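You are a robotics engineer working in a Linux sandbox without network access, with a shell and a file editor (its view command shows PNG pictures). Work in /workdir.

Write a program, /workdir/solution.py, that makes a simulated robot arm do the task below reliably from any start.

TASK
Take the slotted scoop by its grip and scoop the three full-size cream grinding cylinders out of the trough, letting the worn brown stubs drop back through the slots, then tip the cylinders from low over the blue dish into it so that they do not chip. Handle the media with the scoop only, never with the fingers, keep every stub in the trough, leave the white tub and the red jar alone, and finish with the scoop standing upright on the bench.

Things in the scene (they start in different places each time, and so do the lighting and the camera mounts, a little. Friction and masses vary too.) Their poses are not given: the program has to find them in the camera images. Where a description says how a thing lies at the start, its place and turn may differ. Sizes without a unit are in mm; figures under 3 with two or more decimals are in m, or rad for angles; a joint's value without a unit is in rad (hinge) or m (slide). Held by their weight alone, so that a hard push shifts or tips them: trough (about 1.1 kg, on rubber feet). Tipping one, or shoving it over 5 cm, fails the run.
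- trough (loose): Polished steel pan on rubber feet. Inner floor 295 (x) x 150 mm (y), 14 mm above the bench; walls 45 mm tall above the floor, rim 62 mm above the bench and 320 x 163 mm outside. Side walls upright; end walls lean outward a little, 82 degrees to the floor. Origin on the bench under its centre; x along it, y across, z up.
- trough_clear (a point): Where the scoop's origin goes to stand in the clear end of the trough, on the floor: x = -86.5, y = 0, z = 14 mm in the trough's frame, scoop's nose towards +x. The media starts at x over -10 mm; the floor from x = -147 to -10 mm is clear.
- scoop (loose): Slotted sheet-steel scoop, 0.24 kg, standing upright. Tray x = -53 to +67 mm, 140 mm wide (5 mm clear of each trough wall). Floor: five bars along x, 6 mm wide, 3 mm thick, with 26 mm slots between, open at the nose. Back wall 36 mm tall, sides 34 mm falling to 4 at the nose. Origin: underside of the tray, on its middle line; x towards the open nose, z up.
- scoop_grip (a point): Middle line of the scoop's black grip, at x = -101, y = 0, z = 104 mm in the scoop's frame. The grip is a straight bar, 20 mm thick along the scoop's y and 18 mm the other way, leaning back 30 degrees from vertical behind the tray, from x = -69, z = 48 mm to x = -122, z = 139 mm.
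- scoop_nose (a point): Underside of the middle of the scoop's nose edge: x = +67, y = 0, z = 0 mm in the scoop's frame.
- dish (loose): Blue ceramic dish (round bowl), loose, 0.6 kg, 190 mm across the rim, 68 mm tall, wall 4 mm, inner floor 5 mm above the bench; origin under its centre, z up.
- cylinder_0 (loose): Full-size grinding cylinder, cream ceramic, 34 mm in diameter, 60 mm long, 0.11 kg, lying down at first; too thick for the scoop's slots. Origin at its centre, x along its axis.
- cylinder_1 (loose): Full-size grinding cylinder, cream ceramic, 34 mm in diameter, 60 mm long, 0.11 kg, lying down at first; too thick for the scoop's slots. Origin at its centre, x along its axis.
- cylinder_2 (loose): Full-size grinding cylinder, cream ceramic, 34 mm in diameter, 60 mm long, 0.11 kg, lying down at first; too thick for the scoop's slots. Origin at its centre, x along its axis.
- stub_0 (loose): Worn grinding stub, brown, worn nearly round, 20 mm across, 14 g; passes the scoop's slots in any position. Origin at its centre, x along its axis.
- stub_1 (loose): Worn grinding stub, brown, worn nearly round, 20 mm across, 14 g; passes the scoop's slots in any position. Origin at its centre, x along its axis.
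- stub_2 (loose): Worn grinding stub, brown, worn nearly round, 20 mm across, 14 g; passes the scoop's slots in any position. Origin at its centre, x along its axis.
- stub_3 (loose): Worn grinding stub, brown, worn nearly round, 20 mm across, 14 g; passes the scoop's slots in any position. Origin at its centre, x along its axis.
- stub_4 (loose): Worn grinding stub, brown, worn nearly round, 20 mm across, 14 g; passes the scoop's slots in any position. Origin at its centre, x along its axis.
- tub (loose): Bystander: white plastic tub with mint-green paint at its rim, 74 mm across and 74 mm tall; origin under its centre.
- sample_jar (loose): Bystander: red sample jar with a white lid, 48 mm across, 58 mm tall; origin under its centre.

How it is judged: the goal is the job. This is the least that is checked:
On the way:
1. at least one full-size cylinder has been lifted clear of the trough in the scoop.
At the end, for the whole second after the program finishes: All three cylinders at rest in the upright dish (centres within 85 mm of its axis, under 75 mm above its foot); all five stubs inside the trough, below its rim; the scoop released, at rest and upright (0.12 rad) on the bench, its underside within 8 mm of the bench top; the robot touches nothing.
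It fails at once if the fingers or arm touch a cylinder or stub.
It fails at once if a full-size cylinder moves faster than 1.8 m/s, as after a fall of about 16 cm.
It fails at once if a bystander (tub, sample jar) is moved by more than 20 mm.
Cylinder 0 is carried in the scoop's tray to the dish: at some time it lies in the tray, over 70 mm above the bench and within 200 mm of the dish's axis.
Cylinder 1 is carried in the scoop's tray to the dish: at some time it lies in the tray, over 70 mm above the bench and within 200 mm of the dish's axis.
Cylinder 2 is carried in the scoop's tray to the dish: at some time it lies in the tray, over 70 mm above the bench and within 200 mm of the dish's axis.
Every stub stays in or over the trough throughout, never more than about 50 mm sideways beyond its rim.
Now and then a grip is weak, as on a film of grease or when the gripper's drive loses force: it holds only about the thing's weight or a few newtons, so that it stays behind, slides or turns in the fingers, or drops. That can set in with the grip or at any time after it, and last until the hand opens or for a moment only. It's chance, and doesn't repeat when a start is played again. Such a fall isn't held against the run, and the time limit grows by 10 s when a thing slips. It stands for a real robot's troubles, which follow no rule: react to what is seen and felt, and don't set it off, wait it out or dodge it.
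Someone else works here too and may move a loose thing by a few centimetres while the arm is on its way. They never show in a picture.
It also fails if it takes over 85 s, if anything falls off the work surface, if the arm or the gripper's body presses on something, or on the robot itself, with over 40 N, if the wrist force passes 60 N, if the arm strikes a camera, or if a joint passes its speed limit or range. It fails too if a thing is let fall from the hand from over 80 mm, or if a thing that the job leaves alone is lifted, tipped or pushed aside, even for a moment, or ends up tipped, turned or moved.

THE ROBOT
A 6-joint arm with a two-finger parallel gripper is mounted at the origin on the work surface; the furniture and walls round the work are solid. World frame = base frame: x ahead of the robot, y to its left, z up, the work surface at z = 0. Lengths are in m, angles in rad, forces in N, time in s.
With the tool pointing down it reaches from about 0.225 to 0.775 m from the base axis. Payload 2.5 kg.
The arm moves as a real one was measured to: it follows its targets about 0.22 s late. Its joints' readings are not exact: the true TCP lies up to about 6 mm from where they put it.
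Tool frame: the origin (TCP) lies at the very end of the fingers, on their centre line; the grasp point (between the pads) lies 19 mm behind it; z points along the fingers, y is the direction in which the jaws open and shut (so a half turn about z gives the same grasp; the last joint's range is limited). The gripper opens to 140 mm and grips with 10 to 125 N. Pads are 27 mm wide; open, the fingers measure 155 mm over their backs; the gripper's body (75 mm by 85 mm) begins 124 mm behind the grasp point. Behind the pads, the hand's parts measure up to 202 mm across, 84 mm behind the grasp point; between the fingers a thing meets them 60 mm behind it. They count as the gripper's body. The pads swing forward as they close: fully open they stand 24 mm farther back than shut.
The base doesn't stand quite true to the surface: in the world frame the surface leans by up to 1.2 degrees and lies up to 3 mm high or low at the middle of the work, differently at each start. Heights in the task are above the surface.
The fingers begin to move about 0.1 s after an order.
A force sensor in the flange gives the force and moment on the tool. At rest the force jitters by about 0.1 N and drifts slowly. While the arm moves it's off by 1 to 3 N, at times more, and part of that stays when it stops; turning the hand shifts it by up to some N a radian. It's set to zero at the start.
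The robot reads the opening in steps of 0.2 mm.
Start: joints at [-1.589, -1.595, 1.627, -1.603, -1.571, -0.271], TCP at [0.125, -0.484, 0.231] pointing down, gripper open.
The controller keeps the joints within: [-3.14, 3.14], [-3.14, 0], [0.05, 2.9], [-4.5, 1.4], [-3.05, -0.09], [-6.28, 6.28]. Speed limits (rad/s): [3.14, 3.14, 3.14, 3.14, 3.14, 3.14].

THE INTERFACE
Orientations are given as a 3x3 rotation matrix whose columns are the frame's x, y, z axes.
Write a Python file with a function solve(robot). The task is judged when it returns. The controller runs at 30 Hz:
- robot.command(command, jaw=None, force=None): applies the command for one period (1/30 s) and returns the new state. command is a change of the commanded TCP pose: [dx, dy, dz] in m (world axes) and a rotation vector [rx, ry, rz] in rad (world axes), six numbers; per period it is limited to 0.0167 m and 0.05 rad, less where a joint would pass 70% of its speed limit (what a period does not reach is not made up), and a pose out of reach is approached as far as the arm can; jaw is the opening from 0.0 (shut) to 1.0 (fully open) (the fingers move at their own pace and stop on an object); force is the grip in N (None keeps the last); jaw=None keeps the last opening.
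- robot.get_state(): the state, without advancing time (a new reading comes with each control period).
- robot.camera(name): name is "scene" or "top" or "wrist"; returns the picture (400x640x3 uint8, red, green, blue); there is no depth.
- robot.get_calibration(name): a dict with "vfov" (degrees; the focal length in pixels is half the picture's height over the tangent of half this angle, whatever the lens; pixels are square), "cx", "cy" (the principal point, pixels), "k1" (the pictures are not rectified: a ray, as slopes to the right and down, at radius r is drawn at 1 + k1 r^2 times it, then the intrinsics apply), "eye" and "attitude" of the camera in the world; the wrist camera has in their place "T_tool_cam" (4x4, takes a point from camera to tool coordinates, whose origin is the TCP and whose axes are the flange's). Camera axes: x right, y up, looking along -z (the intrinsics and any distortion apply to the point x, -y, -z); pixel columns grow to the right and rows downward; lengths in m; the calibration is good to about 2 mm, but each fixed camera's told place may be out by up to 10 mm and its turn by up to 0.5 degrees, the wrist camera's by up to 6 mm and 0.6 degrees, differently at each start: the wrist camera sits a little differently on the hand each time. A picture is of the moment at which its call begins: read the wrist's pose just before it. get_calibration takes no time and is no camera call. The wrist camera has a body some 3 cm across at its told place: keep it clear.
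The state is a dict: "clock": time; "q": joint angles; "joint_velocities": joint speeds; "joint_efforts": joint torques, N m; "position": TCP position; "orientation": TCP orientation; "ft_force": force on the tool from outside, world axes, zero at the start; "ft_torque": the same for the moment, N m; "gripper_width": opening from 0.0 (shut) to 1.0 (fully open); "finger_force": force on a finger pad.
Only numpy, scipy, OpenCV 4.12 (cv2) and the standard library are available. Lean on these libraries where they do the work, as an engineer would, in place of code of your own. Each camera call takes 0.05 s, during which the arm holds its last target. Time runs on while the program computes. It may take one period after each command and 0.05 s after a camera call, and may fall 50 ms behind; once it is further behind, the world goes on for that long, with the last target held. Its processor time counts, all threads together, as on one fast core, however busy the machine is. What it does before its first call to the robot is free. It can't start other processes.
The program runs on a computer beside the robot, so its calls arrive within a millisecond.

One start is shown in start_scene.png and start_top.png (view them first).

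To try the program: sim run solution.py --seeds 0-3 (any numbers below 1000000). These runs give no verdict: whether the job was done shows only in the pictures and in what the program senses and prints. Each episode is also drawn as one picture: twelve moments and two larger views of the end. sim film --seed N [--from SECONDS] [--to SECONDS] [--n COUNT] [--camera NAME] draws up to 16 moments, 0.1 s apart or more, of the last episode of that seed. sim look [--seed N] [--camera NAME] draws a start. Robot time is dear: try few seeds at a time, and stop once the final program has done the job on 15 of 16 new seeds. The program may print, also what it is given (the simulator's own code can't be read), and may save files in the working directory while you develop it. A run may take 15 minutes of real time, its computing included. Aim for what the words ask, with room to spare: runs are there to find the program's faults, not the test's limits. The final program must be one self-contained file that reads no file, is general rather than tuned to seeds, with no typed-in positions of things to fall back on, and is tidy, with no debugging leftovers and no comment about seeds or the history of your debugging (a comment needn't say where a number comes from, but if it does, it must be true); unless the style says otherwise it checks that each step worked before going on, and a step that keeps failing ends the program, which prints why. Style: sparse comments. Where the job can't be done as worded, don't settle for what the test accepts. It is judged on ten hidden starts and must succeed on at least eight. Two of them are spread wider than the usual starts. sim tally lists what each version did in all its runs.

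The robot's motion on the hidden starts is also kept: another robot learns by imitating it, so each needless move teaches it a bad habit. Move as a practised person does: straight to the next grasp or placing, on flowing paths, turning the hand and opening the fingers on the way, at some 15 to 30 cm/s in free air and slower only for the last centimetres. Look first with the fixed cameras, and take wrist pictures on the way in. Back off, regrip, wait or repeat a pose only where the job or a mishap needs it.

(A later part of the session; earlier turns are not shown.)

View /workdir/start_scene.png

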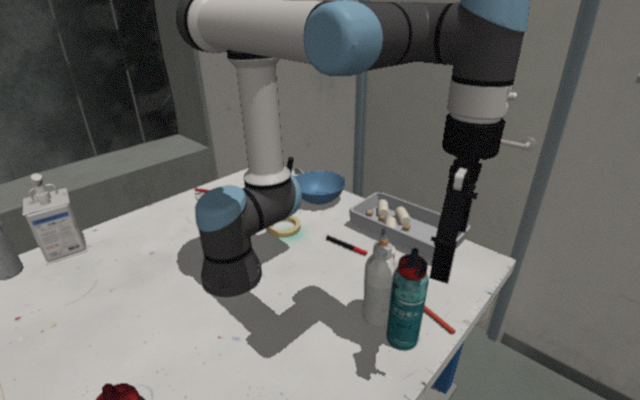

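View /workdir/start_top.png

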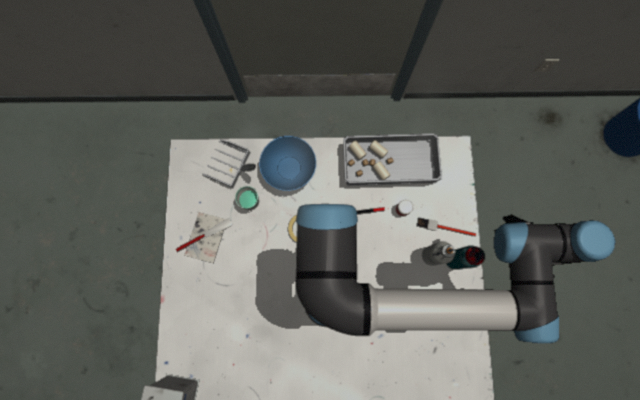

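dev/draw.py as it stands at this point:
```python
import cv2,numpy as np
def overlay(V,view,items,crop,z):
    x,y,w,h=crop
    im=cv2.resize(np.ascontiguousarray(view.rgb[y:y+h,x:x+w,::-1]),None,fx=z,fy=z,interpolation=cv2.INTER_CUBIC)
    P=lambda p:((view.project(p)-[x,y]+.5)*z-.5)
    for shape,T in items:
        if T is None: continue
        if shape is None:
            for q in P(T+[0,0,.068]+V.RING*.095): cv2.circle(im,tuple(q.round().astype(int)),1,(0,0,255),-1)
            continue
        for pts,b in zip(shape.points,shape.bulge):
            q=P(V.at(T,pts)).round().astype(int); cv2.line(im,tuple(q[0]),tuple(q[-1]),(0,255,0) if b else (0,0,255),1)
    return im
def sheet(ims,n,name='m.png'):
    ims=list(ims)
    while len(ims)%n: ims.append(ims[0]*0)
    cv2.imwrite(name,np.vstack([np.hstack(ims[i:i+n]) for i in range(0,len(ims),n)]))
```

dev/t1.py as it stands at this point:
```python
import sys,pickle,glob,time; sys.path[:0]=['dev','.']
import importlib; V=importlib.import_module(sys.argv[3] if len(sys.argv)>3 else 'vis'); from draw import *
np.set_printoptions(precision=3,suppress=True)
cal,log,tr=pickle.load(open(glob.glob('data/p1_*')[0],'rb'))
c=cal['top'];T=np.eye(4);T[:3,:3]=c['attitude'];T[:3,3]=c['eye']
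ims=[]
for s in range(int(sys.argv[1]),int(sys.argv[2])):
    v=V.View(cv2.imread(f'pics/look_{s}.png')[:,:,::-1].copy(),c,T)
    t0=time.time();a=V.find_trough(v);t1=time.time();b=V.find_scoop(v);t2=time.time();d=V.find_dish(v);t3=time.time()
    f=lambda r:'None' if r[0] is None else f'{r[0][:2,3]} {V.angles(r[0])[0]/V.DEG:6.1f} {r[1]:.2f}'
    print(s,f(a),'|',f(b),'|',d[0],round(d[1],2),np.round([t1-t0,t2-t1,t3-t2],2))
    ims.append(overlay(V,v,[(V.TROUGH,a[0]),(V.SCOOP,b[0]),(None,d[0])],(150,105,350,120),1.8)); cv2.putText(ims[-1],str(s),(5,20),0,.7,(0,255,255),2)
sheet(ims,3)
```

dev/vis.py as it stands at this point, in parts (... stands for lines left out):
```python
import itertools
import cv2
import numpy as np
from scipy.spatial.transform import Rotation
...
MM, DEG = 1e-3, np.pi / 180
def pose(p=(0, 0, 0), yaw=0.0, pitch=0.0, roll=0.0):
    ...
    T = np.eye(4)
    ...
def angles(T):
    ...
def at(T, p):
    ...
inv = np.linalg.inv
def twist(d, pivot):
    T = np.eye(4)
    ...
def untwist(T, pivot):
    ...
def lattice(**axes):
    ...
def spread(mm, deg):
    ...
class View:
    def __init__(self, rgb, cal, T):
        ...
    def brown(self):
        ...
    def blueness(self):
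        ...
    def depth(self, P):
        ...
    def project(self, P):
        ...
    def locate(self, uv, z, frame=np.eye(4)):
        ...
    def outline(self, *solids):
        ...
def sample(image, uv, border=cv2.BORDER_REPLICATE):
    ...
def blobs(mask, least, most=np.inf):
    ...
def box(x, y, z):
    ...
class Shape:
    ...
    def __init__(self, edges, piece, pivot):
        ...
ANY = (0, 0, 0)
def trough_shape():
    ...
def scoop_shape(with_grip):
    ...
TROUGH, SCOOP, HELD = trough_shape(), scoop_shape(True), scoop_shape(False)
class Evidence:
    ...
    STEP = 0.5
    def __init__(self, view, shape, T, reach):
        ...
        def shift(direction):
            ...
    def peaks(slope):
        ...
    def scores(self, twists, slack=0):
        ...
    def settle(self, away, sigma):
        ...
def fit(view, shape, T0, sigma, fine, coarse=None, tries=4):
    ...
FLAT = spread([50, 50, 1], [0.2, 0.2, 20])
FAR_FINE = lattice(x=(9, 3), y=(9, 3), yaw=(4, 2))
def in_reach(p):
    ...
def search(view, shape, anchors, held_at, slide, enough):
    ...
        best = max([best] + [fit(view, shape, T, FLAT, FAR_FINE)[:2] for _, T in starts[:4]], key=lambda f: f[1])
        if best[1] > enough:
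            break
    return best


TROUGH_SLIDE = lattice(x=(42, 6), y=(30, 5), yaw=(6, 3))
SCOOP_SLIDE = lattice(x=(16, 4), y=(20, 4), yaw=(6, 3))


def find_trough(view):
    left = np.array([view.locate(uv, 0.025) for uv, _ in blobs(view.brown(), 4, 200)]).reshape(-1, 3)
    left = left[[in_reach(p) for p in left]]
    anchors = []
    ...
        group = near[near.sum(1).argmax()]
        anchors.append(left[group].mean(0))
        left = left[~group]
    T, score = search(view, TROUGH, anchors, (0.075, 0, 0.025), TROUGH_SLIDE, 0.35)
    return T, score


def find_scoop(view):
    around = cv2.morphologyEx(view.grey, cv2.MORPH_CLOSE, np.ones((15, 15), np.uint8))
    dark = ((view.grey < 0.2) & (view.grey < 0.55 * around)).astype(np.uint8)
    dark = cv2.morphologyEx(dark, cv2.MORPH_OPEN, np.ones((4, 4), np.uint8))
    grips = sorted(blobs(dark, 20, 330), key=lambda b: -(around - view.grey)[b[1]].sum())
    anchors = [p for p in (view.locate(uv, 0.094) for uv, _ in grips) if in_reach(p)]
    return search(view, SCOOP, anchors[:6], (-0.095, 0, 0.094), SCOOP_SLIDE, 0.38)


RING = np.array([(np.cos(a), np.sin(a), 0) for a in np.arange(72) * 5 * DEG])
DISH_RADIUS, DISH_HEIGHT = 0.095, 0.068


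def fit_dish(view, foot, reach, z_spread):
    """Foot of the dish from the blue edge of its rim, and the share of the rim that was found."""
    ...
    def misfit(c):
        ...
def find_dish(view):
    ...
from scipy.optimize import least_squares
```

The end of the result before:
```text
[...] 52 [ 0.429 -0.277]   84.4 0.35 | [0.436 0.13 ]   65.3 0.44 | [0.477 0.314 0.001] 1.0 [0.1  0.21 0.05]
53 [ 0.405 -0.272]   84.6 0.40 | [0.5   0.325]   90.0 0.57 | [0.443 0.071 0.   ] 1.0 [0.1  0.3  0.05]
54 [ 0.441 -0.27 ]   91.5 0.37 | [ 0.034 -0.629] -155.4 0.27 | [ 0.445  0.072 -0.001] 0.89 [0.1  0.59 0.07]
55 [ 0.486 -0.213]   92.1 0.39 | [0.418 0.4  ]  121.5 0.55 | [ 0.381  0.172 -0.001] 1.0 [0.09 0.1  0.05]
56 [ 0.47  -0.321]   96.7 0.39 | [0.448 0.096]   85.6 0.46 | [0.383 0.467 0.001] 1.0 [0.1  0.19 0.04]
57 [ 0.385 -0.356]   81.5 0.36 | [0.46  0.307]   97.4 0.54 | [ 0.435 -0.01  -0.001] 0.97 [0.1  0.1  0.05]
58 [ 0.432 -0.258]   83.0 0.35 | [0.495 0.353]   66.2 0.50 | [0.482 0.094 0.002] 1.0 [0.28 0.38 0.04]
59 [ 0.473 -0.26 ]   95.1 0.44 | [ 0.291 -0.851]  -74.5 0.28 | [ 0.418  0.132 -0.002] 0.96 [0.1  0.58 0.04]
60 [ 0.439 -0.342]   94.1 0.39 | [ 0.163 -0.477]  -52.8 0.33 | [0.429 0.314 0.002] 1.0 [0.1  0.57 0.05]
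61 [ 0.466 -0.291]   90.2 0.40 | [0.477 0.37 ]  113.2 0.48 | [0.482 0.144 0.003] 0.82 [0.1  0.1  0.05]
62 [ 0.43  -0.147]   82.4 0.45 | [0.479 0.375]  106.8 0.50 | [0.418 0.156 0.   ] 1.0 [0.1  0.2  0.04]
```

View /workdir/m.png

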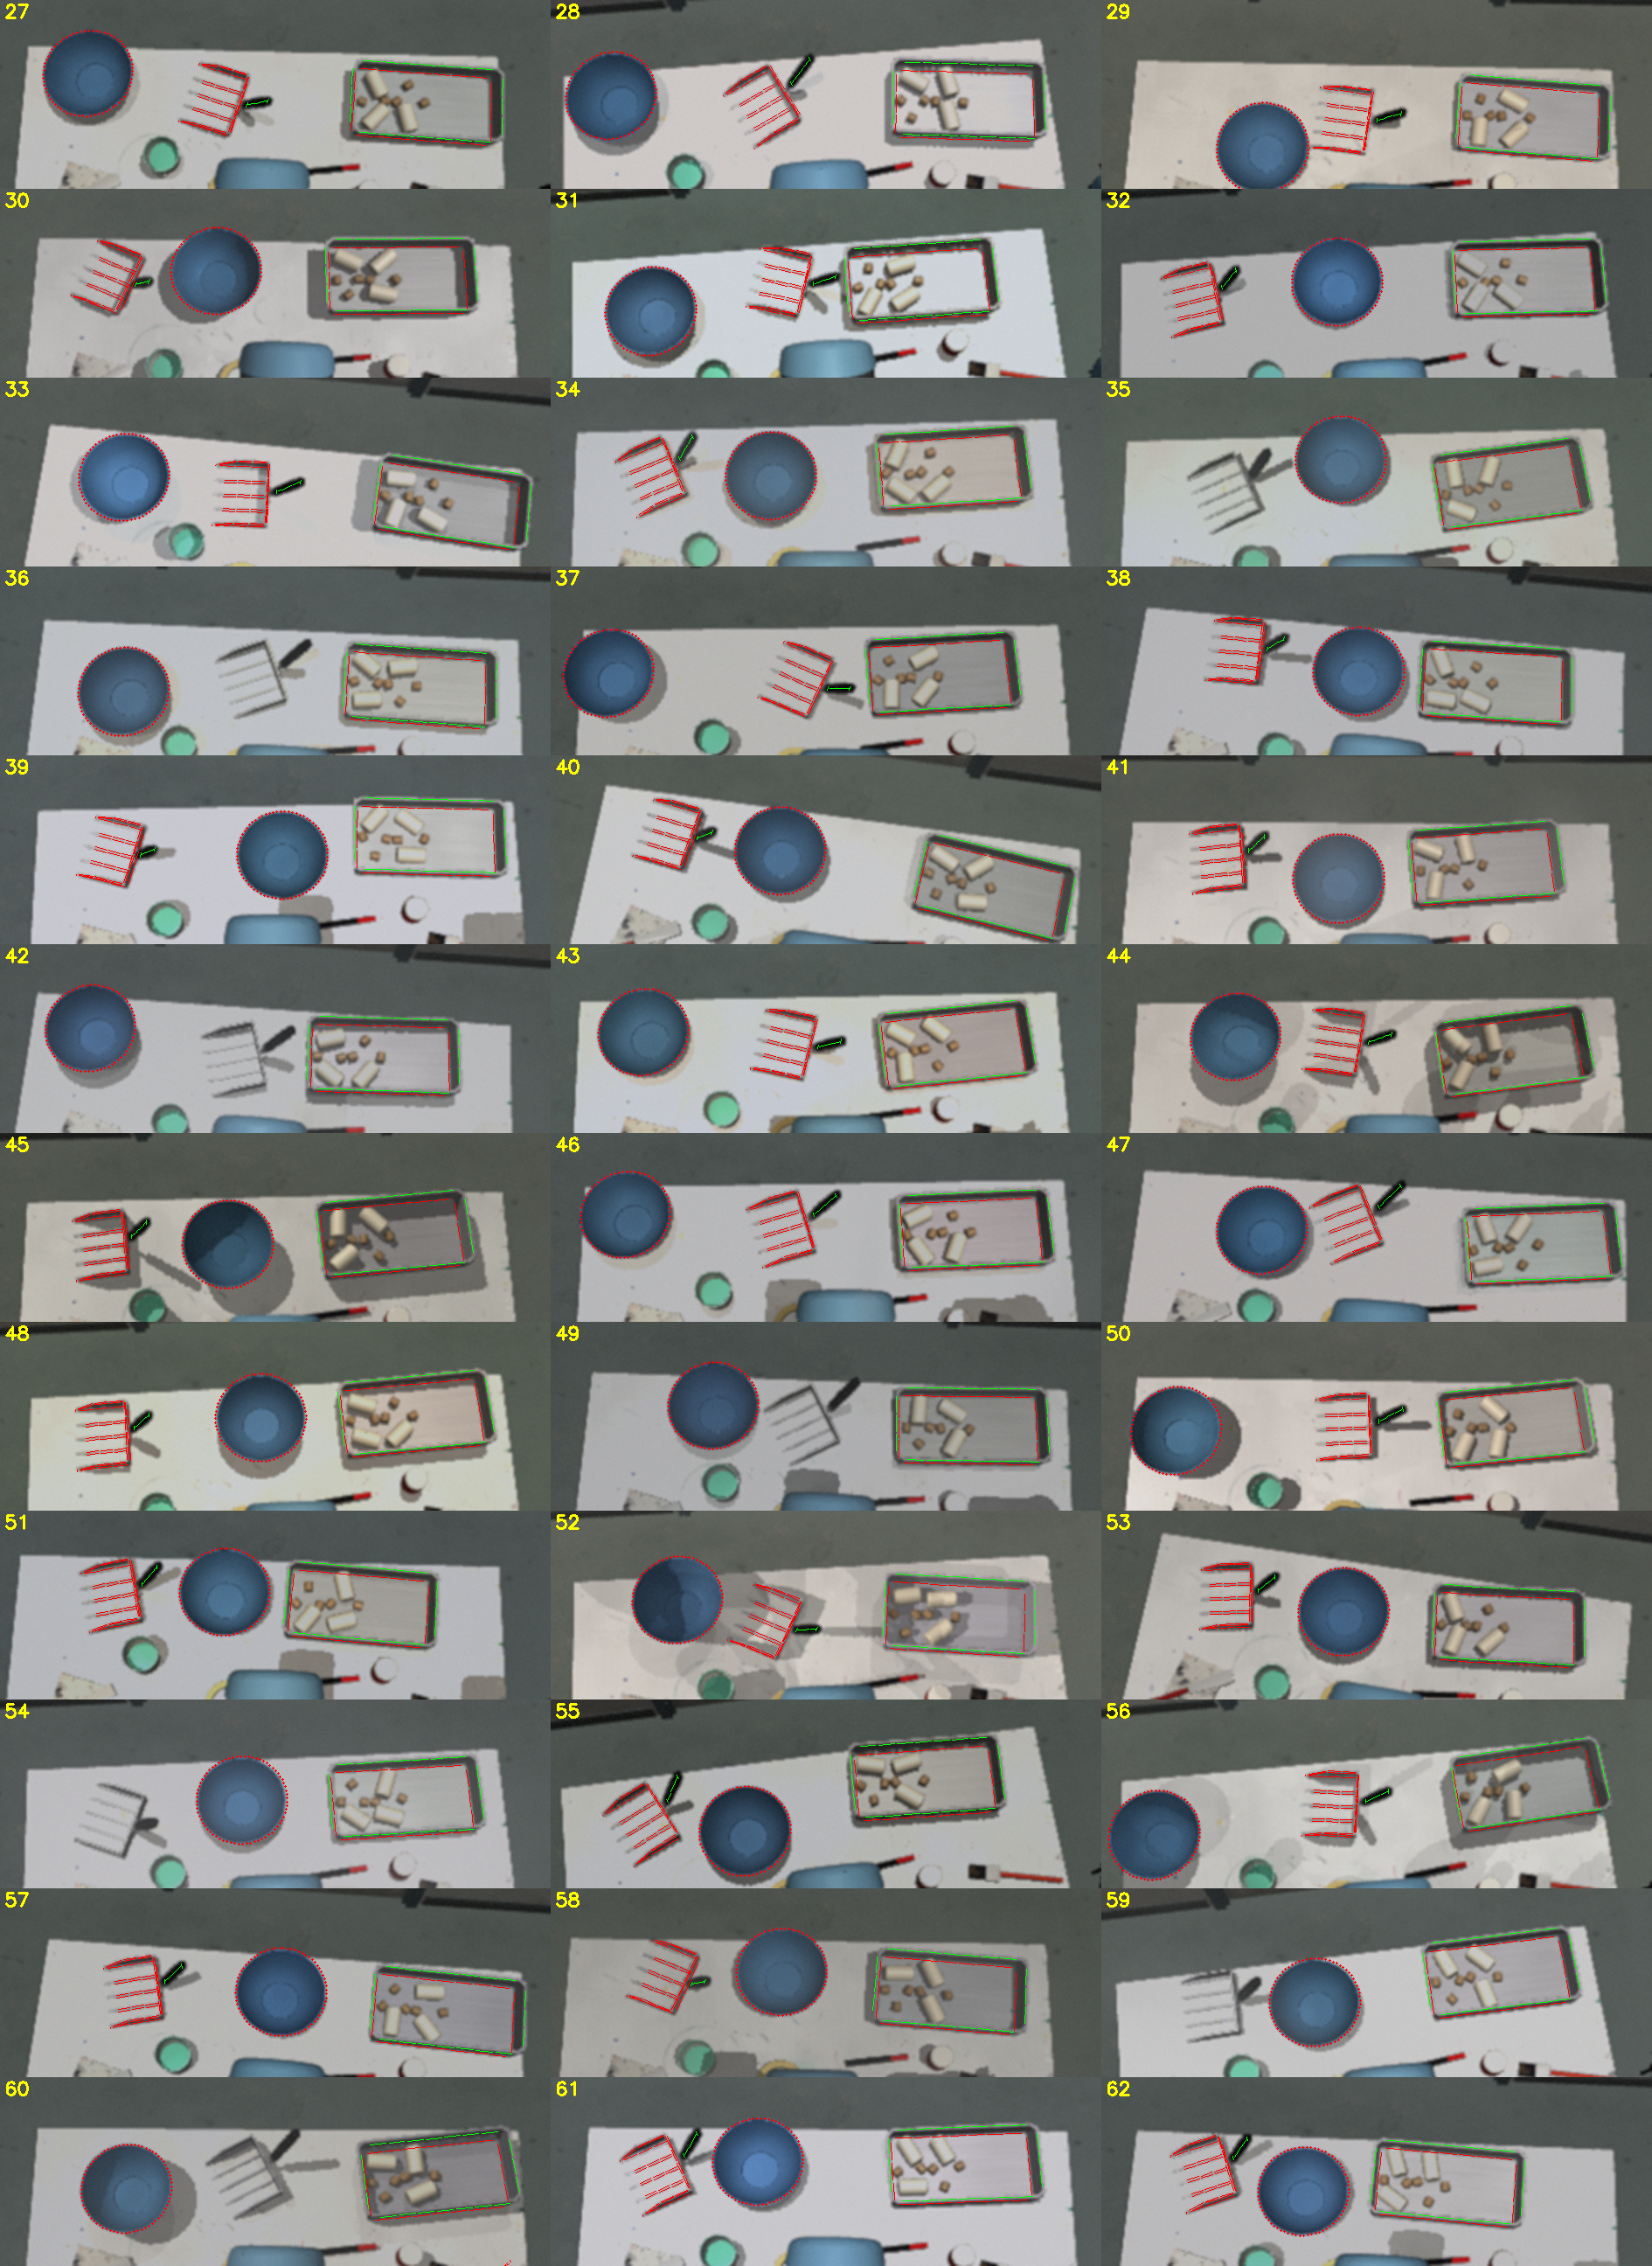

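```bash
cd /workdir; cat > dev/t2.py <<'E'
import sys,pickle,glob,time; sys.path[:0]=['dev','.']
import vis as V; from draw import *
cal,log,tr=pickle.load(open(glob.glob('data/p1_*')[0],'rb'))
c=cal['top'];T=np.eye(4);T[:3,:3]=c['attitude'];T[:3,3]=c['eye']
ims=[]
for s in (16,19,21,25,35,36,42,49,54,59,60,55):
    v=V.View(cv2.imread(f'pics/look_{s}.png')[:,:,::-1].copy(),c,T)
    around = cv2.morphologyEx(v.grey, cv2.MORPH_CLOSE, np.ones((15, 15), np.uint8))
    print(s,v.grey[125:190,200:340].min(), v.rgb[125:190,200:340].mean(2).min())
    d=((v.grey < 0.2) & (v.grey < 0.55 * around)).astype(np.uint8)
    o=cv2.morphologyEx(d, cv2.MORPH_OPEN, np.ones((4, 4), np.uint8))
    im=v.rgb[:,:,::-1].copy(); im[d>0]=(0,255,255); im[o>0]=(0,0,255); ims.append(im[80:])
sheet(ims,3)
E
python3 dev/t2.py
```

View /workdir/m.png

```text
16 0.0 8.0
19 0.12948059 40.666666666666664
21 0.19328345 51.666666666666664
25 0.06691475 45.333333333333336
35 0.14876378 49.0
36 0.075645916 39.333333333333336
42 0.098695874 43.333333333333336
49 0.0769253 30.333333333333332
54 0.16736102 55.0
59 0.15239292 46.666666666666664
60 0.08932802 37.666666666666664
55 0.0 0.3333333333333333
```

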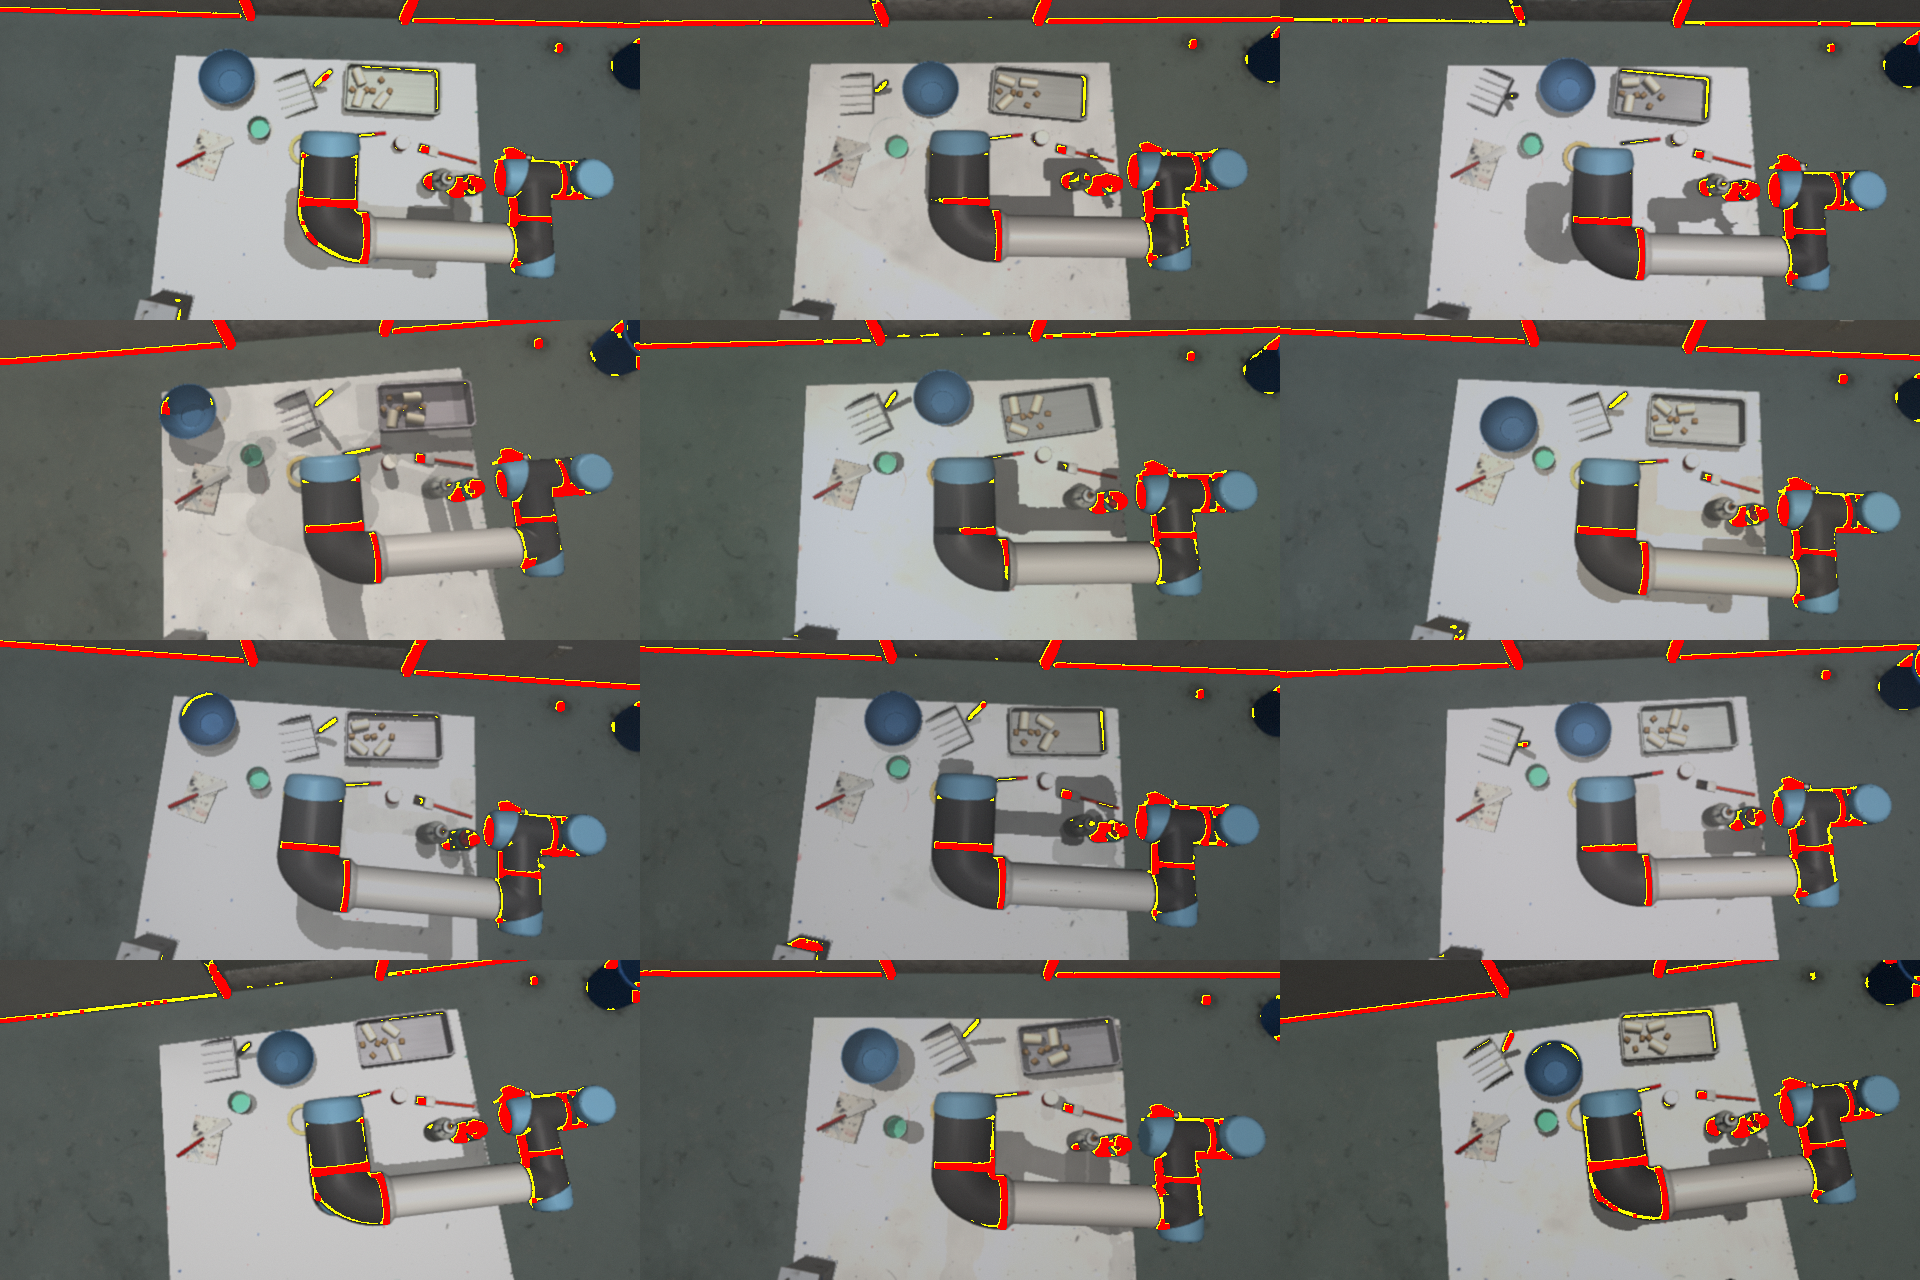

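```bash
cd /workdir; python3 - <<'E'
s=open('dev/vis.py').read()
a=s.index('def find_scoop'); b=s.index('RING =')
s=s[:a]+'''def find_scoop(view):
    around = cv2.morphologyEx(view.grey, cv2.MORPH_CLOSE, np.ones((13, 13), np.uint8))
    brightest = np.minimum(np.maximum.reduce([view.r, view.g, view.b]), 1)
    dark = cv2.GaussianBlur((around - view.grey) * (1 - brightest) ** 2, (0, 0), 2.5)
    rows, cols = np.nonzero((dark == cv2.dilate(dark, np.ones((17, 17), np.uint8))) & (dark > 0.04))
    grips = view.locate(np.c_[cols, rows][np.argsort(-dark[rows, cols])], 0.09)
    return search(view, SCOOP, [p for p in grips if in_reach(p)][:14], (-0.093, 0, 0.09), SCOOP_SLIDE, 0.39)


'''+s[b:]
s=s.replace("SCOOP_SLIDE = lattice(x=(16, 4), y=(20, 4), yaw=(6, 3))","SCOOP_SLIDE = lattice(x=(24, 4), y=(24, 4), yaw=(6, 3))")
open('dev/vis.py','w').write(s)
E
export OMP_NUM_THREADS=1 OPENBLAS_NUM_THREADS=1;  python3 dev/t1.py 3 63 | cut -d'|' -f2,3
```

```text
 [0.476 0.061]   68.8 0.51 | [0.443 0.351 0.001] 1.0 [0.17 0.17 0.1 ]
 [0.449 0.11 ]   74.1 0.46 | [0.396 0.363 0.002] 1.0 [0.17 0.17 0.09]
 [0.425 0.347]   65.1 0.49 | [ 0.48   0.151 -0.002] 1.0 [0.49 0.18 0.08]
 [0.51  0.361]   77.9 0.49 | [ 0.467  0.131 -0.001] 0.99 [0.17 0.19 0.08]
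 [0.489 0.113]  105.7 0.46 | [0.52  0.363 0.001] 0.51 [0.16 0.18 0.09]
 [0.444 0.363]   87.6 0.45 | [ 0.457  0.048 -0.002] 0.86 [0.5  0.18 0.04]
 [0.505 0.347]  108.1 0.51 | [ 0.461  0.112 -0.002] 0.99 [0.1  0.11 0.05]
 [0.455 0.142]  107.9 0.52 | [ 0.388  0.315 -0.003] 1.0 [0.31 0.21 0.05]
 [0.434 0.377]   67.6 0.50 | [0.419 0.152 0.001] 1.0 [0.1  0.11 0.05]
 [0.476 0.117]   66.4 0.44 | [0.49  0.323 0.001] 1.0 [0.28 0.11 0.05]
 [0.498 0.114]   60.3 0.49 | [0.424 0.456 0.001] 0.61 [0.32 0.3  0.09]
 [0.458 0.358]  100.3 0.58 | [0.431 0.069 0.   ] 1.0 [0.17 0.17 0.09]
 [0.487 0.32 ]   77.4 0.46 | [0.477 0.105 0.002] 0.88 [0.17 0.17 0.08]
 [0.443 0.098]  107.0 0.44 | [0.498 0.327 0.001] 1.0 [0.17 0.18 0.08]
 [0.463 0.351]   94.8 0.54 | [ 0.486 -0.007  0.002] 0.74 [0.16 0.18 0.07]
 [0.507 0.333]   89.7 0.52 | [ 0.475  0.105 -0.001] 1.0 [0.17 0.15 0.04]
 [0.449 0.369]   91.0 0.54 | [ 0.448  0.114 -0.002] 0.97 [0.34 0.23 0.05]
 [0.457 0.086]   69.2 0.51 | [0.41  0.316 0.002] 0.76 [0.1  0.11 0.04]
 [0.458 0.392]   66.4 0.52 | [ 0.462  0.127 -0.002] 1.0 [0.11 0.41 0.05]
 [0.458 0.372]  105.9 0.47 | [ 0.471  0.129 -0.001] 0.99 [0.1  0.1  0.04]
 [0.479 0.103]   70.4 0.54 | [0.456 0.452 0.002] 0.85 [0.29 0.3  0.07]
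 [0.482 0.097]   64.8 0.45 | [0.479 0.282 0.002] 0.85 [0.12 0.14 0.05]
 [0.438 0.095]  109.4 0.51 | [0.449 0.456 0.003] 0.93 [0.11 0.1  0.04]
 [0.493 0.353]   66.9 0.54 | [ 0.431  0.102 -0.003] 1.0 [0.35 0.16 0.07]
 [0.462 0.129]   70.4 0.48 | [0.515 0.397 0.002] 0.97 [0.15 0.16 0.05]
 [0.45  0.136]  119.5 0.47 | [0.468 0.454 0.002] 0.67 [0.1  0.1  0.04]
 [0.415 0.072]   79.9 0.46 | [ 0.349  0.241 -0.   ] 1.0 [0.33 0.1  0.04]
 [0.496 0.363]   66.0 0.50 | [0.487 0.126 0.   ] 1.0 [0.1  0.2  0.04]
 [0.476 0.098]   76.1 0.43 | [ 0.408  0.37  -0.002] 1.0 [0.1  0.12 0.05]
 [0.447 0.4  ]  101.7 0.51 | [0.461 0.084 0.001] 0.81 [0.11 0.1  0.04]
 [0.421 0.071]   85.8 0.43 | [0.455 0.32  0.001] 1.0 [0.1  0.1  0.04]
 [0.474 0.381]  111.5 0.51 | [ 0.452  0.117 -0.001] 1.0 [0.1  0.1  0.04]
 [0.436 0.331]  112.5 0.58 | [0.485 0.076 0.001] 1.0 [0.19 0.1  0.04]
 [0.43  0.051]  108.0 0.48 | [ 0.401  0.321 -0.003] 1.0 [0.19 0.11 0.04]
 [0.429 0.063]   64.3 0.52 | [0.444 0.459 0.002] 0.74 [0.1  0.1  0.04]
 [0.503 0.305]   82.7 0.52 | [0.434 0.04  0.002] 1.0 [0.1  0.1  0.04]
 [0.478 0.357]   73.5 0.48 | [ 0.444 -0.013 -0.004] 1.0 [0.1  0.1  0.04]
 [0.517 0.343]   71.4 0.56 | [0.456 0.097 0.001] 0.97 [0.1  0.1  0.08]
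 [0.461 0.345]   94.3 0.58 | [ 0.396  0.083 -0.001] 1.0 [0.16 0.17 0.08]
 [0.425 0.088]  101.8 0.44 | [0.491 0.392 0.002] 1.0 [0.15 0.16 0.07]
 [0.459 0.087]   74.8 0.50 | [0.483 0.386 0.001] 1.0 [0.15 0.13 0.05]
 [0.465 0.089]   79.2 0.48 | [0.469 0.299 0.001] 0.83 [0.15 0.15 0.08]
 [0.442 0.378]   95.8 0.54 | [ 0.423  0.102 -0.003] 1.0 [0.16 0.17 0.08]
 [0.47  0.095]  104.6 0.47 | [0.498 0.424 0.002] 0.85 [0.13 0.16 0.06]
 [0.481 0.063]  109.0 0.45 | [0.457 0.243 0.002] 0.74 [0.16 0.13 0.06]
 [0.438 0.373]   93.9 0.49 | [ 0.454  0.032 -0.002] 1.0 [0.1  0.1  0.04]
 [0.453 0.051]  114.0 0.53 | [0.487 0.239 0.   ] 1.0 [0.1  0.1  0.05]
 [0.447 0.068]   90.3 0.51 | [0.439 0.423 0.001] 0.88 [0.1  0.1  0.05]
 [0.504 0.356]   99.1 0.51 | [0.487 0.107 0.002] 0.99 [0.18 0.09 0.04]
 [0.436 0.13 ]   65.3 0.44 | [0.477 0.314 0.001] 1.0 [0.09 0.19 0.04]
 [0.5   0.325]   90.0 0.57 | [0.443 0.071 0.   ] 1.0 [0.1  0.1  0.04]
 [0.424 0.357]   70.4 0.46 | [ 0.445  0.072 -0.001] 0.89 [0.09 0.1  0.04]
 [0.418 0.4  ]  121.6 0.56 | [ 0.381  0.172 -0.001] 1.0 [0.1  0.1  0.04]
 [0.448 0.097]   85.5 0.45 | [0.383 0.467 0.001] 1.0 [0.1  0.1  0.04]
 [0.46  0.307]   97.4 0.54 | [ 0.435 -0.01  -0.001] 0.97 [0.09 0.1  0.05]
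 [0.495 0.353]   66.2 0.50 | [0.482 0.094 0.002] 1.0 [0.27 0.1  0.04]
 [0.429 0.36 ]   97.6 0.52 | [ 0.418  0.132 -0.002] 0.96 [0.09 0.29 0.04]
 [0.46  0.067]  115.5 0.51 | [0.429 0.314 0.002] 1.0 [0.1  0.19 0.04]
 [0.477 0.37 ]  113.2 0.48 | [0.482 0.144 0.003] 0.82 [0.09 0.1  0.04]
 [0.479 0.375]  107.0 0.51 | [0.418 0.156 0.   ] 1.0 [0.09 0.1  0.05]
```

```bash
cd /workdir; cat > dev/t3.py <<'E'
import sys,pickle,glob,time; sys.path[:0]=['dev','.']
import vis as V; from draw import *; from vis import *
np.set_printoptions(precision=1,suppress=True)
cal,log,tr=pickle.load(open(glob.glob('data/p1_*')[0],'rb'))
c=cal['top'];T=np.eye(4);T[:3,:3]=c['attitude'];T[:3,3]=c['eye']
v=View(log[0][2],c,T); Tt=find_trough(v)[0];Ts=find_scoop(v)[0];D=find_dish(v)[0]
f=lambda T:f'{T[:3,3]*1e3} {angles(T)/DEG}'
print(f(Tt),f(Ts),D*1e3)
NEAR=spread([50,50,10],[1.0,1.0,20]);FINE=lattice(x=(6,2),y=(6,1.5),z=(12,4),yaw=(2,1));COARSE=lattice(x=(48,6),y=(48,6),yaw=(15,3))
ims=[]
for i in range(3,15):
    s=log[i][1];T=np.eye(4);T[:3,:3]=s['orientation'];T[:3,3]=s['position']
    t0=time.time();v=View(log[i][2],cal['wrist'],T@cal['wrist']['T_tool_cam'])
    v.clear=1-cv2.dilate(cv2.morphologyEx((v.grey<.06).astype(np.uint8),cv2.MORPH_OPEN,np.ones((3,3))),np.ones((7,7))).astype(np.float32)
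    n,l=cv2.connectedComponents((v.clear<.5).astype(np.uint8)); v.clear=1-np.isin(l,[k for k in np.unique(l[-1]) if k]).astype(np.float32)
    t1=time.time();a=fit(v,TROUGH,Tt,NEAR,FINE,COARSE);t2=time.time();b=fit(v,SCOOP,Ts,NEAR,FINE,COARSE);t3=time.time();d=fit_dish(v,D,.045,.01);t4=time.time()
    print(i,f(a[0]),'%.2f %.2f'%a[1:],'|',f(b[0]),'%.2f %.2f'%b[1:],'|',d[0]*1e3,'%.2f'%d[1],np.diff([t0,t1,t2,t3,t4])*1e3)
    if i in(3,6,9,11): ims.append(overlay(V,v,[(TROUGH,a[0]),(SCOOP,b[0]),(None,d[0])],(190,0,220,360),3))
sheet(ims[:3],3)
E
export OMP_NUM_THREADS=1 OPENBLAS_NUM_THREADS=1;  python3 dev/t3.py
```

View /workdir/m.png

```text
[ 459.6 -205.    -0. ] [83.9 -0.  -0. ] [463.1  98.7  -0. ] [87.3  0.  -0. ] [453.5 321.1  -0.1]
3 [ 460.  -206.8    1.1] [84.1 -0.5 -0.7] 0.68 1.00 | [463.1  98.7  -0. ] [87.3  0.  -0. ] 0.00 0.00 | [453.5 321.1  -0.1] 0.00 [10.  44.1 46.8  2.1]
4 [ 459.4 -206.1    0.2] [84.1 -0.6 -0.9] 0.70 1.00 | [463.1  98.7  -0. ] [87.3  0.  -0. ] 0.00 0.00 | [453.5 321.1  -0.1] 0.00 [ 9.4 45.6 46.2  2.5]
5 [ 457.6 -206.7   -0.5] [84.2 -0.5 -1. ] 0.69 1.00 | [463.4  93.1   1.3] [89.7  0.7  0. ] 0.57 0.35 | [453.5 321.1  -0.1] 0.00 [ 8.6 47.2 45.2  2. ]
6 [ 457.4 -207.1   -0.3] [84.2 -0.5 -1.1] 0.72 1.00 | [462.7 100.1  -6.3] [87.   0.5  0.1] 0.42 0.45 | [453.5 321.1  -0.1] 0.00 [ 7.5 44.7 45.1  2.3]
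7 [ 456.4 -205.9   -1.1] [84.1 -0.6 -0.9] 0.74 0.86 | [461.3  96.4   1.8] [86.8  0.2  0.2] 0.38 0.78 | [453.5 321.1  -0.1] 0.00 [10.1 44.  44.1  1.9]
8 [ 454.4 -206.6   -1. ] [84.3 -0.1 -0.4] 0.69 0.48 | [459.3  96.1   0.6] [86.4  0.7 -0.1] 0.51 0.95 | [453.5 321.1  -0.1] 0.00 [ 8.1 43.9 43.   2. ]
9 [ 454.2 -208.    -0.9] [84.3 -0.1 -0.4] 0.69 0.44 | [459.1  95.3   0.1] [86.4  0.8 -0.2] 0.52 0.95 | [447.9 320.9  -3.2] 0.25 [10.6 42.2 46.2  8.6]
10 [ 453.2 -207.4   -0.7] [84.2 -0.  -0.3] 0.73 0.31 | [458.2  96.6  -1.4] [86.5  0.7 -0.1] 0.55 1.00 | [447.5 320.5   0. ] 0.46 [ 8.5 42.3 47.1  9.7]
11 [ 455.5 -182.4   -0.6] [77.5  0.  -0.1] 0.09 0.01 | [455.6  96.5  -1.4] [86.6 -0.4  0. ] 0.52 0.78 | [445.4 319.4   3.7] 1.00 [ 8.1 43.3 44.3 10.4]
12 [ 459.6 -205.    -0. ] [83.9 -0.  -0. ] 0.00 0.00 | [454.7  95.3  -1.8] [86.8 -0.6 -0. ] 0.48 0.73 | [444.5 318.5   2.5] 1.00 [ 9.1 41.8 44.9 11.4]
13 [ 459.6 -205.    -0. ] [83.9 -0.  -0. ] 0.00 0.00 | [454.6  94.4  -2.3] [86.7 -0.8  0. ] 0.49 0.73 | [444.5 318.5   2.6] 1.00 [ 7.7 43.7 45.1 11.9]
14 [ 452.3 -201.3   -3.7] [84.  -1.  -0.4] 0.69 0.50 | [474.8  91.9  -2.1] [86.5 -0.2  0.8] 0.52 0.84 | [448.7 325.    3.1] 0.89 [ 8.1 44.6 45.5 11.9]
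```

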